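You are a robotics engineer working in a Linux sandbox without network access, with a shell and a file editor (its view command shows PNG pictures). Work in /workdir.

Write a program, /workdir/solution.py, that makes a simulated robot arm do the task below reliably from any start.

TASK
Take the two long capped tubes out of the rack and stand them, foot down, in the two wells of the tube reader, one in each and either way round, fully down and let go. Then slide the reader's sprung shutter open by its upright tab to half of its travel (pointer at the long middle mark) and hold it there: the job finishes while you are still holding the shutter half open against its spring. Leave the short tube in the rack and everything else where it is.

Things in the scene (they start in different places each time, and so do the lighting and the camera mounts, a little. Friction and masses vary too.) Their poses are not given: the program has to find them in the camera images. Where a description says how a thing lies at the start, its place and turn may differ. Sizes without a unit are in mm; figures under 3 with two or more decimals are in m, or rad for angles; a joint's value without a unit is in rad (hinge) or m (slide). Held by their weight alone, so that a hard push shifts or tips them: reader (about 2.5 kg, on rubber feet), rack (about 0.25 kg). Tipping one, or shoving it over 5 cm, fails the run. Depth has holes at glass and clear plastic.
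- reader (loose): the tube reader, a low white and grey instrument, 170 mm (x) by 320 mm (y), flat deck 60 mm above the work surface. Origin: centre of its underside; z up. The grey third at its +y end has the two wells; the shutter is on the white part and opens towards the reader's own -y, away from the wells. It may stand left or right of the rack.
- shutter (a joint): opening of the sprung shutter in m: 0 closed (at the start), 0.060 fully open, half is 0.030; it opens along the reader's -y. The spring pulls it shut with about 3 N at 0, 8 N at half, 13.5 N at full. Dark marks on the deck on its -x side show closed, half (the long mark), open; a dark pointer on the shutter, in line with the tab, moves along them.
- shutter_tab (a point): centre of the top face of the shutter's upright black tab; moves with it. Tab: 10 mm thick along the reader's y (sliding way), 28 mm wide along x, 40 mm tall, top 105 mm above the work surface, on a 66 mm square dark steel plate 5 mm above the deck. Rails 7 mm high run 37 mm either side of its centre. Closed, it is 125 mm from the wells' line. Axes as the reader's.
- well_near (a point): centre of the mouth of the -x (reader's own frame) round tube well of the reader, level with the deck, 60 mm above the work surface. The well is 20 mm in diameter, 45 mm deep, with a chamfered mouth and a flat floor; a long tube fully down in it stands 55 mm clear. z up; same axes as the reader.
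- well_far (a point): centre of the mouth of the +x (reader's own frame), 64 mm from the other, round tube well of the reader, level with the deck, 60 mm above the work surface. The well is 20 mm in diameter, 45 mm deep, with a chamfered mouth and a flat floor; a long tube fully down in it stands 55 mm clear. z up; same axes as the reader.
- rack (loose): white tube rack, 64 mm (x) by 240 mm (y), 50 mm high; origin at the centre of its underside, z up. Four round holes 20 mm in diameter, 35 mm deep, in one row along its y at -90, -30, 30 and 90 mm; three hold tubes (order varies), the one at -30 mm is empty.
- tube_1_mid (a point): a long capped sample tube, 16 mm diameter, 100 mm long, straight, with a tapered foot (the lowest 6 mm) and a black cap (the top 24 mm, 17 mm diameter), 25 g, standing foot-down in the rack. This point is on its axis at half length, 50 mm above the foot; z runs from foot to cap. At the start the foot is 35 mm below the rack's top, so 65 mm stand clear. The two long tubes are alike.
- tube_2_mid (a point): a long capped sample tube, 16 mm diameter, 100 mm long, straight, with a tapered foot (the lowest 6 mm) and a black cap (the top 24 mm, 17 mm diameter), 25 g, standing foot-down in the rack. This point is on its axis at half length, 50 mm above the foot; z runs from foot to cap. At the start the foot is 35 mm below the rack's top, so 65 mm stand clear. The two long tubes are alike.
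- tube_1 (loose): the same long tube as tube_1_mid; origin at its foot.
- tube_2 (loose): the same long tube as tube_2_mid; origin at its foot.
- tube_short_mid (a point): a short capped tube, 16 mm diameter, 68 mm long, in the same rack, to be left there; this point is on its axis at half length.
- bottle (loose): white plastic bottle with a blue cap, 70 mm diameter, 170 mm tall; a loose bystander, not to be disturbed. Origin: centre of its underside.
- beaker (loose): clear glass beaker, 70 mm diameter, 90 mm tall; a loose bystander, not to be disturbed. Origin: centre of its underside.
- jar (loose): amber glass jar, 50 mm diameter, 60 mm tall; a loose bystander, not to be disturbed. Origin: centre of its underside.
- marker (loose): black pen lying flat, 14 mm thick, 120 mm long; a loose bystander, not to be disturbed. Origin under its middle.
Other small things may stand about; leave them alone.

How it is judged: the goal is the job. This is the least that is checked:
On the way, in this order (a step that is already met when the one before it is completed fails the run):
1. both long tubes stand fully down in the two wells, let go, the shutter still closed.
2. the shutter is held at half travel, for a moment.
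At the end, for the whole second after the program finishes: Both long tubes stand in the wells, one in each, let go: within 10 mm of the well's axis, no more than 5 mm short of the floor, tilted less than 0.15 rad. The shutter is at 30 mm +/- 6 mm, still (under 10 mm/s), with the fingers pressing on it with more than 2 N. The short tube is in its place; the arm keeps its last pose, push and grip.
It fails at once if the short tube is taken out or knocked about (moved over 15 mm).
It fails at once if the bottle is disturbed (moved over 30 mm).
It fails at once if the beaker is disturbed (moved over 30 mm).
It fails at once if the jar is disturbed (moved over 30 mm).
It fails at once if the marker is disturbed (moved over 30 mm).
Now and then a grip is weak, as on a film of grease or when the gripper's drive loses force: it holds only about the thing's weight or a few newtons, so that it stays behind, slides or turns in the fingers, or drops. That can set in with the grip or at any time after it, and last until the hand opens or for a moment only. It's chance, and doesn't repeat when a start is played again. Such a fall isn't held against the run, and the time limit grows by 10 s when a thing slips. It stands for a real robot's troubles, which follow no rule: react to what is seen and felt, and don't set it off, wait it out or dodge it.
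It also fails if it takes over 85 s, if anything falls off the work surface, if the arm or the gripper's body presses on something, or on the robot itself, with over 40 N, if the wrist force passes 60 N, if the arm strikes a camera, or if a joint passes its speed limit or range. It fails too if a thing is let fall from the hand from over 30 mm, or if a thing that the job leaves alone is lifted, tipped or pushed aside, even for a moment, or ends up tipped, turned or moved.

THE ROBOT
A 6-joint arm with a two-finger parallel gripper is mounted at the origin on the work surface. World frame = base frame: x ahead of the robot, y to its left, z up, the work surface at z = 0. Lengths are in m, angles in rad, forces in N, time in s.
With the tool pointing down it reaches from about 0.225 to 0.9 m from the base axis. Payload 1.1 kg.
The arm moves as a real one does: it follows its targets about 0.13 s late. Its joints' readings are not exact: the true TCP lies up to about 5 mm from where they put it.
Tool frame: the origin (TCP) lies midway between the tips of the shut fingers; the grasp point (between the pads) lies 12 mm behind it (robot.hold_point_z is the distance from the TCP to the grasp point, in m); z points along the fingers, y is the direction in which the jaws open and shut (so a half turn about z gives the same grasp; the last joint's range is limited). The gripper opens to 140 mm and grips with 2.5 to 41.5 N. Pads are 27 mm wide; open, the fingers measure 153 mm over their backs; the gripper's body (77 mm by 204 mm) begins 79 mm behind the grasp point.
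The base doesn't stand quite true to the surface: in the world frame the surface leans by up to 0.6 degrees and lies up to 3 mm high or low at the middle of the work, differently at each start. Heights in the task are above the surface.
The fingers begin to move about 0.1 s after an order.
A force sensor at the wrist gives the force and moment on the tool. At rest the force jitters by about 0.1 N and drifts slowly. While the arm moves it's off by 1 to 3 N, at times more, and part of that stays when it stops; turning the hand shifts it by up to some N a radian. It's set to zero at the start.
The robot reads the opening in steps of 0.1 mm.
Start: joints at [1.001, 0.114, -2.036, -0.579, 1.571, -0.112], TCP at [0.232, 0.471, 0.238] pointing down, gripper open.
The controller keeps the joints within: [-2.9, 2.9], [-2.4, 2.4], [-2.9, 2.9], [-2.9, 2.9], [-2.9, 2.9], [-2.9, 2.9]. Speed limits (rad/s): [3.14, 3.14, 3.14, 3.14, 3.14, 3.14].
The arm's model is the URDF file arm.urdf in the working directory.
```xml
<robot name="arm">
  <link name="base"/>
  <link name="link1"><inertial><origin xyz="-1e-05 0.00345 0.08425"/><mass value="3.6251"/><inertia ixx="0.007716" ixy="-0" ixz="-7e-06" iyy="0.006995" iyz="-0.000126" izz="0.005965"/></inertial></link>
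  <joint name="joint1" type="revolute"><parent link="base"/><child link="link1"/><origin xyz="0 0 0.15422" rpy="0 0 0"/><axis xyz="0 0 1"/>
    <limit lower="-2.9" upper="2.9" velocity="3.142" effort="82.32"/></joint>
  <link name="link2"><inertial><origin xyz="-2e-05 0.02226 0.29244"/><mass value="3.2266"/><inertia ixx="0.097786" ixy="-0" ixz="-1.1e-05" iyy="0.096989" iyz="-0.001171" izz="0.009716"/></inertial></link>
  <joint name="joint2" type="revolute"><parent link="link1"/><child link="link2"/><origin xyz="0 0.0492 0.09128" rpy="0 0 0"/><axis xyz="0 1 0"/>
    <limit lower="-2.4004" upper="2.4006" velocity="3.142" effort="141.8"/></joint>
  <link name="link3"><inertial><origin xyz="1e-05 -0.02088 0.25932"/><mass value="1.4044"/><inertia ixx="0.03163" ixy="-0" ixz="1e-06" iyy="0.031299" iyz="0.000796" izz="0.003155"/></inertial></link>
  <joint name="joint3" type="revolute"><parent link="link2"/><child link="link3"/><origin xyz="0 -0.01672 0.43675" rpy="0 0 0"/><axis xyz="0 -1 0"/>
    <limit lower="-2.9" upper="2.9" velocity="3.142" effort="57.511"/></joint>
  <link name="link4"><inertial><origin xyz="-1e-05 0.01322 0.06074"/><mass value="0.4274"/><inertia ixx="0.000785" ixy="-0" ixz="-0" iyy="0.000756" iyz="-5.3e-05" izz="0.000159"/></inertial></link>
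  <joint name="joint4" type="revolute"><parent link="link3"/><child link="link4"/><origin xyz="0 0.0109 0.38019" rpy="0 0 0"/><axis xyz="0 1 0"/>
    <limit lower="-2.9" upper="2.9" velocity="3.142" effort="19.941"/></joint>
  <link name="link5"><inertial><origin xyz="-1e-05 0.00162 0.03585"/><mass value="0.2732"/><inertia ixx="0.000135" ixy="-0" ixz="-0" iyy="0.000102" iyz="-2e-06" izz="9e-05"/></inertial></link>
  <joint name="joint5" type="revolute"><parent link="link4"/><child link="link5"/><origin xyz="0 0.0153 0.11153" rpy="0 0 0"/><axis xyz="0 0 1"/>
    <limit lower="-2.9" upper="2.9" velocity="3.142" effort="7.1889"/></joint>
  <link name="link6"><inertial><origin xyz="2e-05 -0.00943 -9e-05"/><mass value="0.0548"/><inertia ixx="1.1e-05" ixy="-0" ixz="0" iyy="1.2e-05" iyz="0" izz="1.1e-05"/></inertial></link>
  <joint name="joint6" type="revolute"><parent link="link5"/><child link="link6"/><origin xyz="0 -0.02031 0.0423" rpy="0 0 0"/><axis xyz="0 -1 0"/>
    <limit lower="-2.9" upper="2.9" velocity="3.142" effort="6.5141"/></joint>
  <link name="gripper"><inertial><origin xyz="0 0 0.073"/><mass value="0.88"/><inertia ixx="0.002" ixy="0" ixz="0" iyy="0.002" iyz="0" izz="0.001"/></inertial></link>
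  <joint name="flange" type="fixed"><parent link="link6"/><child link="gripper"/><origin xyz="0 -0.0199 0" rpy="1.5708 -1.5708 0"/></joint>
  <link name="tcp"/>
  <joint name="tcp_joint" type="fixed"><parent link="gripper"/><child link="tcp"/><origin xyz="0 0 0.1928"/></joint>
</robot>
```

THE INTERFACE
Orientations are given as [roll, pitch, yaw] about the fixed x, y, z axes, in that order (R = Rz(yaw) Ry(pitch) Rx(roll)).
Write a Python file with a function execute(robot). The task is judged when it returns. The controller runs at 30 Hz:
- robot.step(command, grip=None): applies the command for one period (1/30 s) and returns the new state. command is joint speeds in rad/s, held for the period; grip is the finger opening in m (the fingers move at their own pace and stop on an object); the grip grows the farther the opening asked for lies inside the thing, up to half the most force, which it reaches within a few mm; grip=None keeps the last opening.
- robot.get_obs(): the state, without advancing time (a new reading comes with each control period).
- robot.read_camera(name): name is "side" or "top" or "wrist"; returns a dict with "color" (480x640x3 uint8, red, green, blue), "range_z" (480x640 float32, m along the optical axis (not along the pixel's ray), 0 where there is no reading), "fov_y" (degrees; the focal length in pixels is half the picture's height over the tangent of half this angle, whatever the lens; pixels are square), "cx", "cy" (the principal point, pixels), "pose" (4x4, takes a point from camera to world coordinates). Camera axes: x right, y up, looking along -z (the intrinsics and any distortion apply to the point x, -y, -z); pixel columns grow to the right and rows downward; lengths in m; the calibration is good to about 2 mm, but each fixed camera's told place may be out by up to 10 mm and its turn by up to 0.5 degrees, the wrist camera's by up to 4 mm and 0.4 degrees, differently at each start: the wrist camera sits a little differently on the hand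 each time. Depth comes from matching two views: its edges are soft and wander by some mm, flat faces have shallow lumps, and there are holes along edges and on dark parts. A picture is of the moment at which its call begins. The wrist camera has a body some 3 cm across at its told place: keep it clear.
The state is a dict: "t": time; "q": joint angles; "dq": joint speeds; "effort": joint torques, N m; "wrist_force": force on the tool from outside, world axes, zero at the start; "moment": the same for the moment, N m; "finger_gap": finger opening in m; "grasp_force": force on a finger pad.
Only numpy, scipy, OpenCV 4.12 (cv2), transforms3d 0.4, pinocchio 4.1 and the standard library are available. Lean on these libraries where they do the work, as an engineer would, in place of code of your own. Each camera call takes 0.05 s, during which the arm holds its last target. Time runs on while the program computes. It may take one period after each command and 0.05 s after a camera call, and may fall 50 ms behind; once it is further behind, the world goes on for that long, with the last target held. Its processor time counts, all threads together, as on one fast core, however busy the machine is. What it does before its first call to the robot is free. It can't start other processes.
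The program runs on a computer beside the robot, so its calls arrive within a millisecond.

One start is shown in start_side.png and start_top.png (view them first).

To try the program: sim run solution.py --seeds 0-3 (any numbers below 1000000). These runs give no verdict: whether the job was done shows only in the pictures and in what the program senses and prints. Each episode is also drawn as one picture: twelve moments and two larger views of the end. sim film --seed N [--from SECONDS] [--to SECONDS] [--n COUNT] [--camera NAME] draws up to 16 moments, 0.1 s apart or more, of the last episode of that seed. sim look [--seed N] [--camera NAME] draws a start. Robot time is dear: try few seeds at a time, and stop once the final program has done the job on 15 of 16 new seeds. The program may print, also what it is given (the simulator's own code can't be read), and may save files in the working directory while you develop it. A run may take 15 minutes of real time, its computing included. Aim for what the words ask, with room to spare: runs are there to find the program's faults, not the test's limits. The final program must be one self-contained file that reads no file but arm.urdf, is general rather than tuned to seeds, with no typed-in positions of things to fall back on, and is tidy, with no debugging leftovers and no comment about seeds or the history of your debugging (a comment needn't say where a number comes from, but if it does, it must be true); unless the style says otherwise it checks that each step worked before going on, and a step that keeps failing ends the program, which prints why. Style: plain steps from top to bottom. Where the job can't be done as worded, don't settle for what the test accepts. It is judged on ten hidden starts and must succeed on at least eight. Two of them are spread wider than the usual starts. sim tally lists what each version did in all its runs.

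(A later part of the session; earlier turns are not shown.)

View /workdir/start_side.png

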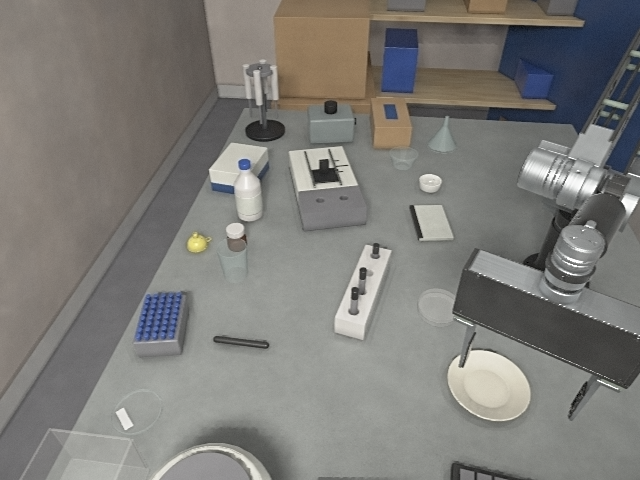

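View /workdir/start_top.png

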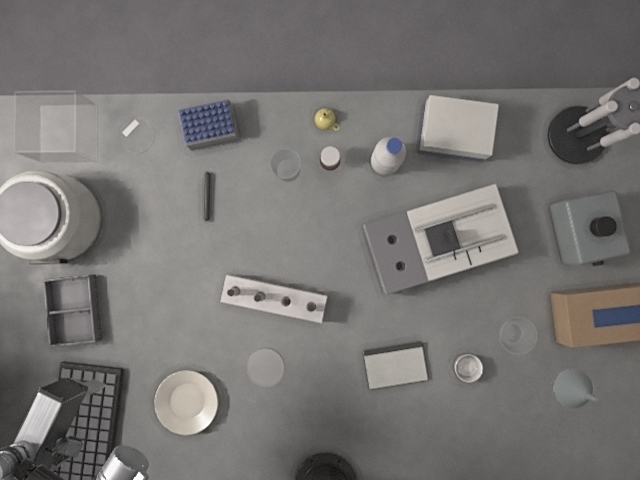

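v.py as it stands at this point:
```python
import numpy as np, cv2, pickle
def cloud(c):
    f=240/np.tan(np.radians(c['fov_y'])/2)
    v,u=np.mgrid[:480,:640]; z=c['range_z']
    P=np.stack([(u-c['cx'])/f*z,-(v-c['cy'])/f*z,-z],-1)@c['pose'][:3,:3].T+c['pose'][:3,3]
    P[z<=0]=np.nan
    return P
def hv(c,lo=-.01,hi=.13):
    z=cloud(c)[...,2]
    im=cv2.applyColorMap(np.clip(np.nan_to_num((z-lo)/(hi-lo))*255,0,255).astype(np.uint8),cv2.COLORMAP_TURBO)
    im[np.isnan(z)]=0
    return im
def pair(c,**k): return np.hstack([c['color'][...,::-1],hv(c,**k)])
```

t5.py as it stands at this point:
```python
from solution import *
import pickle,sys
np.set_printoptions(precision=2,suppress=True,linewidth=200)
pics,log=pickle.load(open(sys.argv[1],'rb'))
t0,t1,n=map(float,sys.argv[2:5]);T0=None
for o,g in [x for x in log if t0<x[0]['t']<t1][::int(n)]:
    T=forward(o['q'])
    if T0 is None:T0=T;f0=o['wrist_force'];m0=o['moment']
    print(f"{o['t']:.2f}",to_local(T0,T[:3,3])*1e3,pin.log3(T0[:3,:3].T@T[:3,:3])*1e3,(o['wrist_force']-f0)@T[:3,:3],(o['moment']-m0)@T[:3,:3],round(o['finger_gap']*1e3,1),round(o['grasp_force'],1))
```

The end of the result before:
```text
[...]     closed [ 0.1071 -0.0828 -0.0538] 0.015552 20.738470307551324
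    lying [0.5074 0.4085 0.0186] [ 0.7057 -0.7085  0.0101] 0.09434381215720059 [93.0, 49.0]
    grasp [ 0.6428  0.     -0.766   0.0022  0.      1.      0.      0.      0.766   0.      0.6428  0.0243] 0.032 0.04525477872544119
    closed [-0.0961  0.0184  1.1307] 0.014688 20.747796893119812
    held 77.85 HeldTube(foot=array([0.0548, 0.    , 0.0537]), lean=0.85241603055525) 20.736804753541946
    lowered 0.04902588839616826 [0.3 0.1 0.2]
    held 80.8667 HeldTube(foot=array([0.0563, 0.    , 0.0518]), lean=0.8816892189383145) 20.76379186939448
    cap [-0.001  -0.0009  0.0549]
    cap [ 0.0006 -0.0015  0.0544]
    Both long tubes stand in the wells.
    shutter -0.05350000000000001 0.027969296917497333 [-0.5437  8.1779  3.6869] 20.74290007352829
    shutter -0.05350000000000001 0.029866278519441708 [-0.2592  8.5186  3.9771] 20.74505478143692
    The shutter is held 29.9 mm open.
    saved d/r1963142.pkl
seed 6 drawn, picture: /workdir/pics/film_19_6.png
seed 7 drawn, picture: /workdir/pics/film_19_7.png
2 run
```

```bash
cd /workdir; python -c "
from v import *
p,log=pickle.load(open('d/r1962216.pkl','rb'))
print([(i,c['name'],c['obs']['t']) for i,c in enumerate(p)])
q,log=pickle.load(open('d/r1963142.pkl','rb'))
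print([(i,c['name'],c['obs']['t']) for i,c in enumerate(q)])
z=lambda c:cv2.resize(c['color'][80:420,160:480,::-1],None,fx=1.5,fy=1.5)
cv2.imwrite('m.png',np.vstack([np.hstack([z(c) for c in p[-5:-1]]),np.hstack([z(c) for c in q[-7:-3]])]))"; python t5.py d/r1962216.pkl 53 63 4
```

View /workdir/m.png

```text
[(0, 'top', 0.0), (1, 'wrist', 1.6833), (2, 'wrist', 4.1333), (3, 'wrist', 6.5167), (4, 'wrist', 7.4), (5, 'wrist', 9.65), (6, 'wrist', 9.7), (7, 'wrist', 13.0833), (8, 'wrist', 15.9667), (9, 'wrist', 18.7167), (10, 'wrist', 21.1), (11, 'wrist', 22.55), (12, 'wrist', 24.8), (13, 'wrist', 24.85), (14, 'wrist', 29.9333), (15, 'wrist', 32.3167), (16, 'top', 34.6667), (17, 'wrist', 36.875), (18, 'wrist', 52.175), (19, 'wrist', 62.6083), (20, 'top', 64.9583), (21, 'wrist', 67.6583), (22, 'wrist', 76.1833), (23, 'wrist', 78.5333), (24, 'wrist', 80.1833), (25, 'wrist', 81.9667), (26, 'wrist', 83.75)]
[(0, 'top', 0.0), (1, 'wrist', 1.6333), (2, 'wrist', 5.1167), (3, 'wrist', 7.2333), (4, 'wrist', 8.7167), (5, 'wrist', 10.9667), (6, 'wrist', 11.0167), (7, 'wrist', 13.8667), (8, 'wrist', 16.7167), (9, 'wrist', 19.5), (10, 'wrist', 21.6167), (11, 'wrist', 23.0667), (12, 'wrist', 25.3167), (13, 'wrist', 25.3667), (14, 'wrist', 30.05), (15, 'wrist', 32.1667), (16, 'top', 33.8167), (17, 'wrist', 35.95), (18, 'wrist', 47.8833), (19, 'wrist', 49.3), (20, 'top', 50.95), (21, 'wrist', 53.0917), (22, 'wrist', 67.9333), (23, 'wrist', 75.5), (24, 'wrist', 77.85), (25, 'wrist', 80.8667), (26, 'wrist', 84.2833), (27, 'wrist', 86.3), (28, 'wrist', 90.4167), (29, 'wrist', 91.2)]
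53.01 [0. 0. 0.] [0. 0. 0.] [0. 0. 0.] [0. 0. 0.] 44.0 0.0
53.14 [ 0.19 -0.15  1.07] [  6.62  -4.55 -17.89] [-0.07  0.29  0.06] [ 0.    0.01 -0.  ] 44.0 0.0
53.27 [ 1.93 -0.17  2.04] [ 23.89 -10.93 -64.28] [-0.5  -0.25 -0.74] [-0.    0.   -0.01] 44.0 0.0
53.41 [ 4.79 -0.18  3.72] [  55.87  -20.   -147.29] [-0.17 -0.51 -0.24] [-0.05  0.   -0.  ] 44.0 0.0
53.54 [9.09 0.   5.83] [ 104.6   -27.18 -267.82] [-0.37 -1.13 -0.53] [-0.05  0.01  0.01] 44.0 0.0
53.67 [14.79  0.54  7.98] [ 169.57  -25.35 -421.11] [ 0.05 -1.94 -0.59] [-0.08 -0.01  0.04] 44.0 0.0
53.81 [21.75  1.68  9.63] [ 246.98   -6.7  -597.91] [-0.34 -2.52 -0.29] [-0.11 -0.02  0.02] 44.0 0.0
53.94 [29.76  3.6  10.36] [ 329.78   34.56 -786.24] [ 0.75 -2.73  0.27] [-0.13 -0.07  0.06] 44.0 0.0
54.08 [38.43  6.44 10.01] [ 408.83   99.47 -973.18] [ 1.03 -3.11  0.38] [-0.14 -0.15  0.02] 44.0 0.0
54.21 [47.26 10.12  8.71] [  475.59   183.16 -1146.52] [ 1.7  -3.17  0.4 ] [-0.13 -0.23  0.03] 44.0 0.0
54.34 [55.64 14.35  6.76] [  524.61   275.57 -1296.55] [ 2.35 -3.45  0.06] [-0.09 -0.27  0.02] 44.0 0.0
54.48 [62.96 18.6   4.62] [  555.28   364.18 -1416.69] [ 2.44 -3.05 -0.26] [-0.05 -0.31  0.02] 44.0 0.0
54.61 [68.64 22.27  2.73] [  571.27   437.28 -1504.12] [ 2.53 -3.45  0.07] [ 0.01 -0.35 -0.  ] 44.0 0.0
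54.74 [72.42 24.86  1.35] [  577.99   487.75 -1559.61] [ 3.28 -3.34 -0.1 ] [ 0.04 -0.36  0.01] 44.0 0.0
54.88 [74.36 26.17  0.55] [  580.19   514.41 -1587.73] [ 3.66 -3.22 -0.07] [ 0.07 -0.36  0.01] 44.0 0.0
55.01 [75.01 26.34 -0.07] [  580.32   523.31 -1597.12] [ 3.66 -3.29 -0.21] [ 0.07 -0.36 -0.01] 44.0 0.0
55.14 [75.66 26.41  0.89] [  578.59   525.68 -1599.47] [ 4.09 -3.25 -1.  ] [ 0.06 -0.31 -0.02] 34.6 0.0
55.27 [76.7  26.78 17.05] [  574.08   527.82 -1601.5 ] [ 4.22 -3.05 -1.33] [ 0.08 -0.29 -0.01] 32.2 0.0
55.41 [76.72 26.82 56.3 ] [  574.91   527.51 -1601.19] [ 4.44 -3.92 -0.72] [ 0.06 -0.32  0.01] 32.0 0.0
55.54 [ 75.98  26.63 110.21] [  578.89   525.78 -1599.62] [ 4.06 -2.98  0.36] [ 0.08 -0.36  0.  ] 32.0 0.0
55.67 [ 74.5   26.16 162.66] [  584.69   523.37 -1597.21] [ 2.79 -3.33  0.6 ] [ 0.06 -0.4   0.01] 32.0 0.0
55.81 [ 73.17  25.69 197.89] [  589.     521.55 -1595.48] [ 3.26 -2.97  0.67] [ 0.07 -0.43  0.01] 32.0 0.0
55.94 [ 73.41  25.82 209.46] [  587.4    522.22 -1596.12] [ 3.21 -3.26  0.75] [ 0.07 -0.41  0.  ] 32.0 0.0
56.08 [ 74.46  26.18 209.01] [  582.75   524.21 -1598.03] [ 3.57 -3.11 -0.04] [ 0.06 -0.36  0.01] 32.0 0.0
56.21 [ 74.73  26.29 208.57] [  581.5    524.72 -1598.53] [ 3.67 -3.16 -0.21] [ 0.07 -0.35  0.  ] 32.0 0.0
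56.34 [ 75.2   26.47 208.72] [  579.43   525.6  -1599.37] [ 3.72 -3.18 -0.5 ] [ 0.07 -0.33 -0.  ] 32.0 0.0
56.48 [ 75.13  26.43 211.59] [  580.03   525.33 -1599.15] [ 3.78 -3.13 -0.2 ] [ 0.07 -0.35  0.  ] 32.0 0.0
56.61 [ 74.67  26.27 215.07] [  581.63   524.65 -1598.5 ] [ 3.53 -3.17 -0.12] [ 0.08 -0.35 -0.02] 32.0 0.0
56.74 [ 74.51  26.23 218.05] [  582.15   524.43 -1598.27] [ 3.24 -3.14 -0.13] [ 0.08 -0.36  0.  ] 32.0 0.0
56.88 [ 74.48  26.21 220.78] [  582.27   524.4  -1598.23] [ 3.38 -2.94 -0.42] [ 0.05 -0.36 -0.  ] 32.0 0.0
57.01 [ 74.46  26.19 223.47] [  582.35   524.4  -1598.21] [ 3.04 -3.18 -0.26] [ 0.06 -0.35  0.  ] 32.0 0.0
57.14 [ 74.44  26.19 226.16] [  582.37   524.34 -1598.22] [ 3.52 -3.18 -0.19] [ 0.07 -0.36 -0.  ] 32.0 0.0
57.27 [ 74.35  26.17 228.7 ] [  582.71   524.22 -1598.06] [ 3.64 -3.06  0.12] [ 0.07 -0.36  0.  ] 32.0 0.0
57.41 [ 74.31  26.16 229.27] [  582.79   524.17 -1598.  ] [ 3.34 -2.97 -0.11] [ 0.06 -0.37 -0.  ] 30.7 0.0
57.54 [ 74.32  26.16 229.27] [  582.71   524.21 -1598.05] [ 3.52 -3.1  -0.02] [ 0.07 -0.37  0.  ] 28.4 0.0
57.67 [ 74.32  26.17 229.27] [  582.71   524.2  -1598.03] [ 3.39 -3.13  0.06] [ 0.07 -0.35  0.  ] 25.9 0.0
57.81 [ 74.33  26.17 229.26] [  582.69   524.24 -1598.03] [ 3.33 -3.09 -0.02] [ 0.06 -0.37  0.01] 23.5 0.0
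57.94 [ 74.32  26.15 229.28] [  582.72   524.22 -1598.06] [ 3.42 -3.12  0.06] [ 0.07 -0.36 -0.01] 21.2 0.0
58.08 [ 74.32  26.28 229.27] [  582.63   524.27 -1597.89] [ 3.46 -3.17 -0.04] [ 0.07 -0.36  0.01] 18.8 0.0
58.21 [ 74.31  26.34 229.27] [  582.63   524.27 -1597.75] [ 3.55 -3.12  0.03] [ 0.08 -0.34  0.01] 16.3 0.1
58.34 [ 74.4   26.36 229.21] [  582.41   524.53 -1597.82] [ 4.61 -3.21 -1.  ] [ 0.11 -0.13 -0.01] 14.3 18.3
58.48 [ 74.42  26.37 229.18] [  582.32   524.6  -1597.78] [ 5.   -3.28 -1.62] [ 0.13 -0.05  0.  ] 13.9 20.8
58.61 [ 74.41  26.37 229.19] [  582.35   524.6  -1597.77] [ 5.08 -3.21 -1.53] [ 0.13 -0.04  0.  ] 13.9 20.8
58.74 [ 74.42  26.37 229.16] [  582.28   524.56 -1597.87] [ 4.43 -3.29 -0.74] [ 0.1  -0.15 -0.01] 13.9 20.7
58.88 [ 74.41  26.37 229.12] [  582.25   524.56 -1597.89] [ 4.37 -3.17 -0.31] [ 0.09 -0.18  0.01] 13.9 20.7
59.01 [ 74.93  26.69 226.34] [  580.31   524.95 -1598.68] [ 2.78 -3.17 -0.03] [ 0.07 -0.46  0.01] 10.5 18.0
59.14 [ 72.4   25.89 211.71] [  588.74   520.47 -1595.42] [ 2.63 -3.08  1.55] [ 0.08 -0.48 -0.  ] 8.6 16.0
59.27 [ 72.18  25.76 172.44] [  590.06   519.94 -1594.86] [ 2.41 -3.14  1.83] [ 0.07 -0.46  0.  ] 9.0 16.5
59.41 [ 73.55  26.19 115.99] [  585.79   521.78 -1596.62] [ 3.38 -2.23  0.2 ] [ 0.05 -0.43  0.01] 9.0 16.5
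59.54 [74.64 26.52 59.18] [  580.4    524.09 -1598.82] [ 3.47 -3.98 -0.07] [ 0.05 -0.36  0.  ] 9.0 16.5
59.67 [75.08 26.63 18.39] [  576.61   525.65 -1600.37] [ 3.17 -3.31 -0.7 ] [ 0.07 -0.32  0.01] 8.9 16.4
59.81 [74.89 26.55  1.56] [  576.97   525.51 -1600.23] [ 3.61 -2.88 -0.41] [ 0.06 -0.34 -0.01] 8.9 16.4
59.94 [73.95 26.21  0.92] [  582.35   522.88 -1597.08] [ 3.26 -3.15  0.15] [ 0.05 -0.39 -0.  ] 8.9 16.3
60.08 [73.45 29.83  1.68] [  582.66   514.38 -1579.85] [ 4.1  -3.02  0.39] [ 0.08 -0.37  0.  ] 8.9 16.3
60.21 [73.1  43.98  2.74] [  571.83   490.85 -1528.44] [ 3.69 -2.84  0.8 ] [ 0.02 -0.36  0.01] 8.9 16.3
60.34 [71.45 71.58  4.69] [  550.67   447.53 -1427.39] [ 2.98 -2.26 -0.18] [-0.02 -0.33  0.01] 8.9 16.3
60.48 [ 66.17 113.59   7.27] [  517.39   386.47 -1269.84] [ 2.91 -3.1   0.61] [-0.08 -0.31  0.02] 8.9 16.3
60.61 [ 55.01 168.76  10.08] [  471.73   314.26 -1056.49] [ 2.02 -2.02 -0.82] [-0.13 -0.29  0.02] 8.9 16.3
60.74 [ 35.84 233.77  12.41] [ 414.74  239.72 -795.  ] [-0.49 -1.81  0.69] [-0.19 -0.23 -0.01] 8.9 16.3
60.88 [  7.31 303.5   13.69] [ 349.22  170.65 -499.51] [ 0.77 -2.5  -0.42] [-0.23 -0.16  0.02] 8.7 16.3
61.01 [-29.99 372.14  13.47] [ 278.93  112.6  -189.16] [ 0.34  0.11 -1.02] [-0.23 -0.09  0.01] 8.7 16.2
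61.14 [-73.19 434.19  11.77] [208.44  68.19 114.24] [ 0.64  0.9  -0.94] [-0.22 -0.05 -0.03] 8.6 16.1
61.27 [-117.7   485.72    8.96] [142.65  37.42 389.14] [-0.11  1.56 -0.62] [-0.23 -0.02 -0.04] 8.6 16.1
61.41 [-158.15  524.78    5.76] [ 86.29  18.22 617.12] [ 0.33  2.7  -0.63] [-0.18  0.03 -0.07] 8.6 16.1
61.54 [-189.98  551.4     2.88] [ 43.31   7.64 785.78] [-0.12  2.15  0.79] [-0.17  0.04 -0.06] 8.6 16.1
61.67 [-210.64  567.01    0.85] [ 15.78   2.58 891.35] [ 1.42  3.04 -0.17] [-0.14  0.05 -0.08] 8.6 16.0
61.81 [-220.26  573.86   -0.18] [  2.5    0.74 940.51] [ 1.46  3.06 -0.19] [-0.12  0.04 -0.09] 8.6 16.0
61.94 [-222.09  575.13   -0.79] [ -1.6    1.12 952.35] [ 1.34  2.56 -0.23] [-0.08  0.05 -0.11] 8.6 16.0
62.08 [-221.83  576.      3.05] [ -6.25   6.26 953.63] [ 1.26  2.64 -1.26] [-0.07  0.05 -0.08] 28.7 0.0
62.21 [-222.18  575.35   25.66] [ -4.41   3.8  953.77] [1.93 2.35 0.06] [-0.07  0.04 -0.1 ] 43.0 0.0
62.34 [-223.01  573.64   47.13] [  1.06  -3.23 953.78] [1.01 2.54 0.84] [-0.07  0.04 -0.09] 44.0 0.0
62.48 [-222.69  574.32   49.87] [ -0.6   -1.11 953.76] [ 1.4   2.79 -0.65] [-0.08  0.05 -0.12] 44.0 0.0
62.61 [-222.62  574.51   49.76] [ -1.24  -0.47 953.73] [ 1.44  2.32 -0.37] [-0.07  0.04 -0.09] 44.0 0.0
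62.79 [-222.61  574.52   49.51] [ -1.45  -0.18 953.73] [1.31 2.5  0.03] [-0.05  0.03 -0.09] 44.0 0.0
62.92 [-223.03  573.62   40.54] [  1.48  -3.97 953.75] [0.94 2.76 0.34] [-0.07  0.04 -0.11] 44.0 0.0
```

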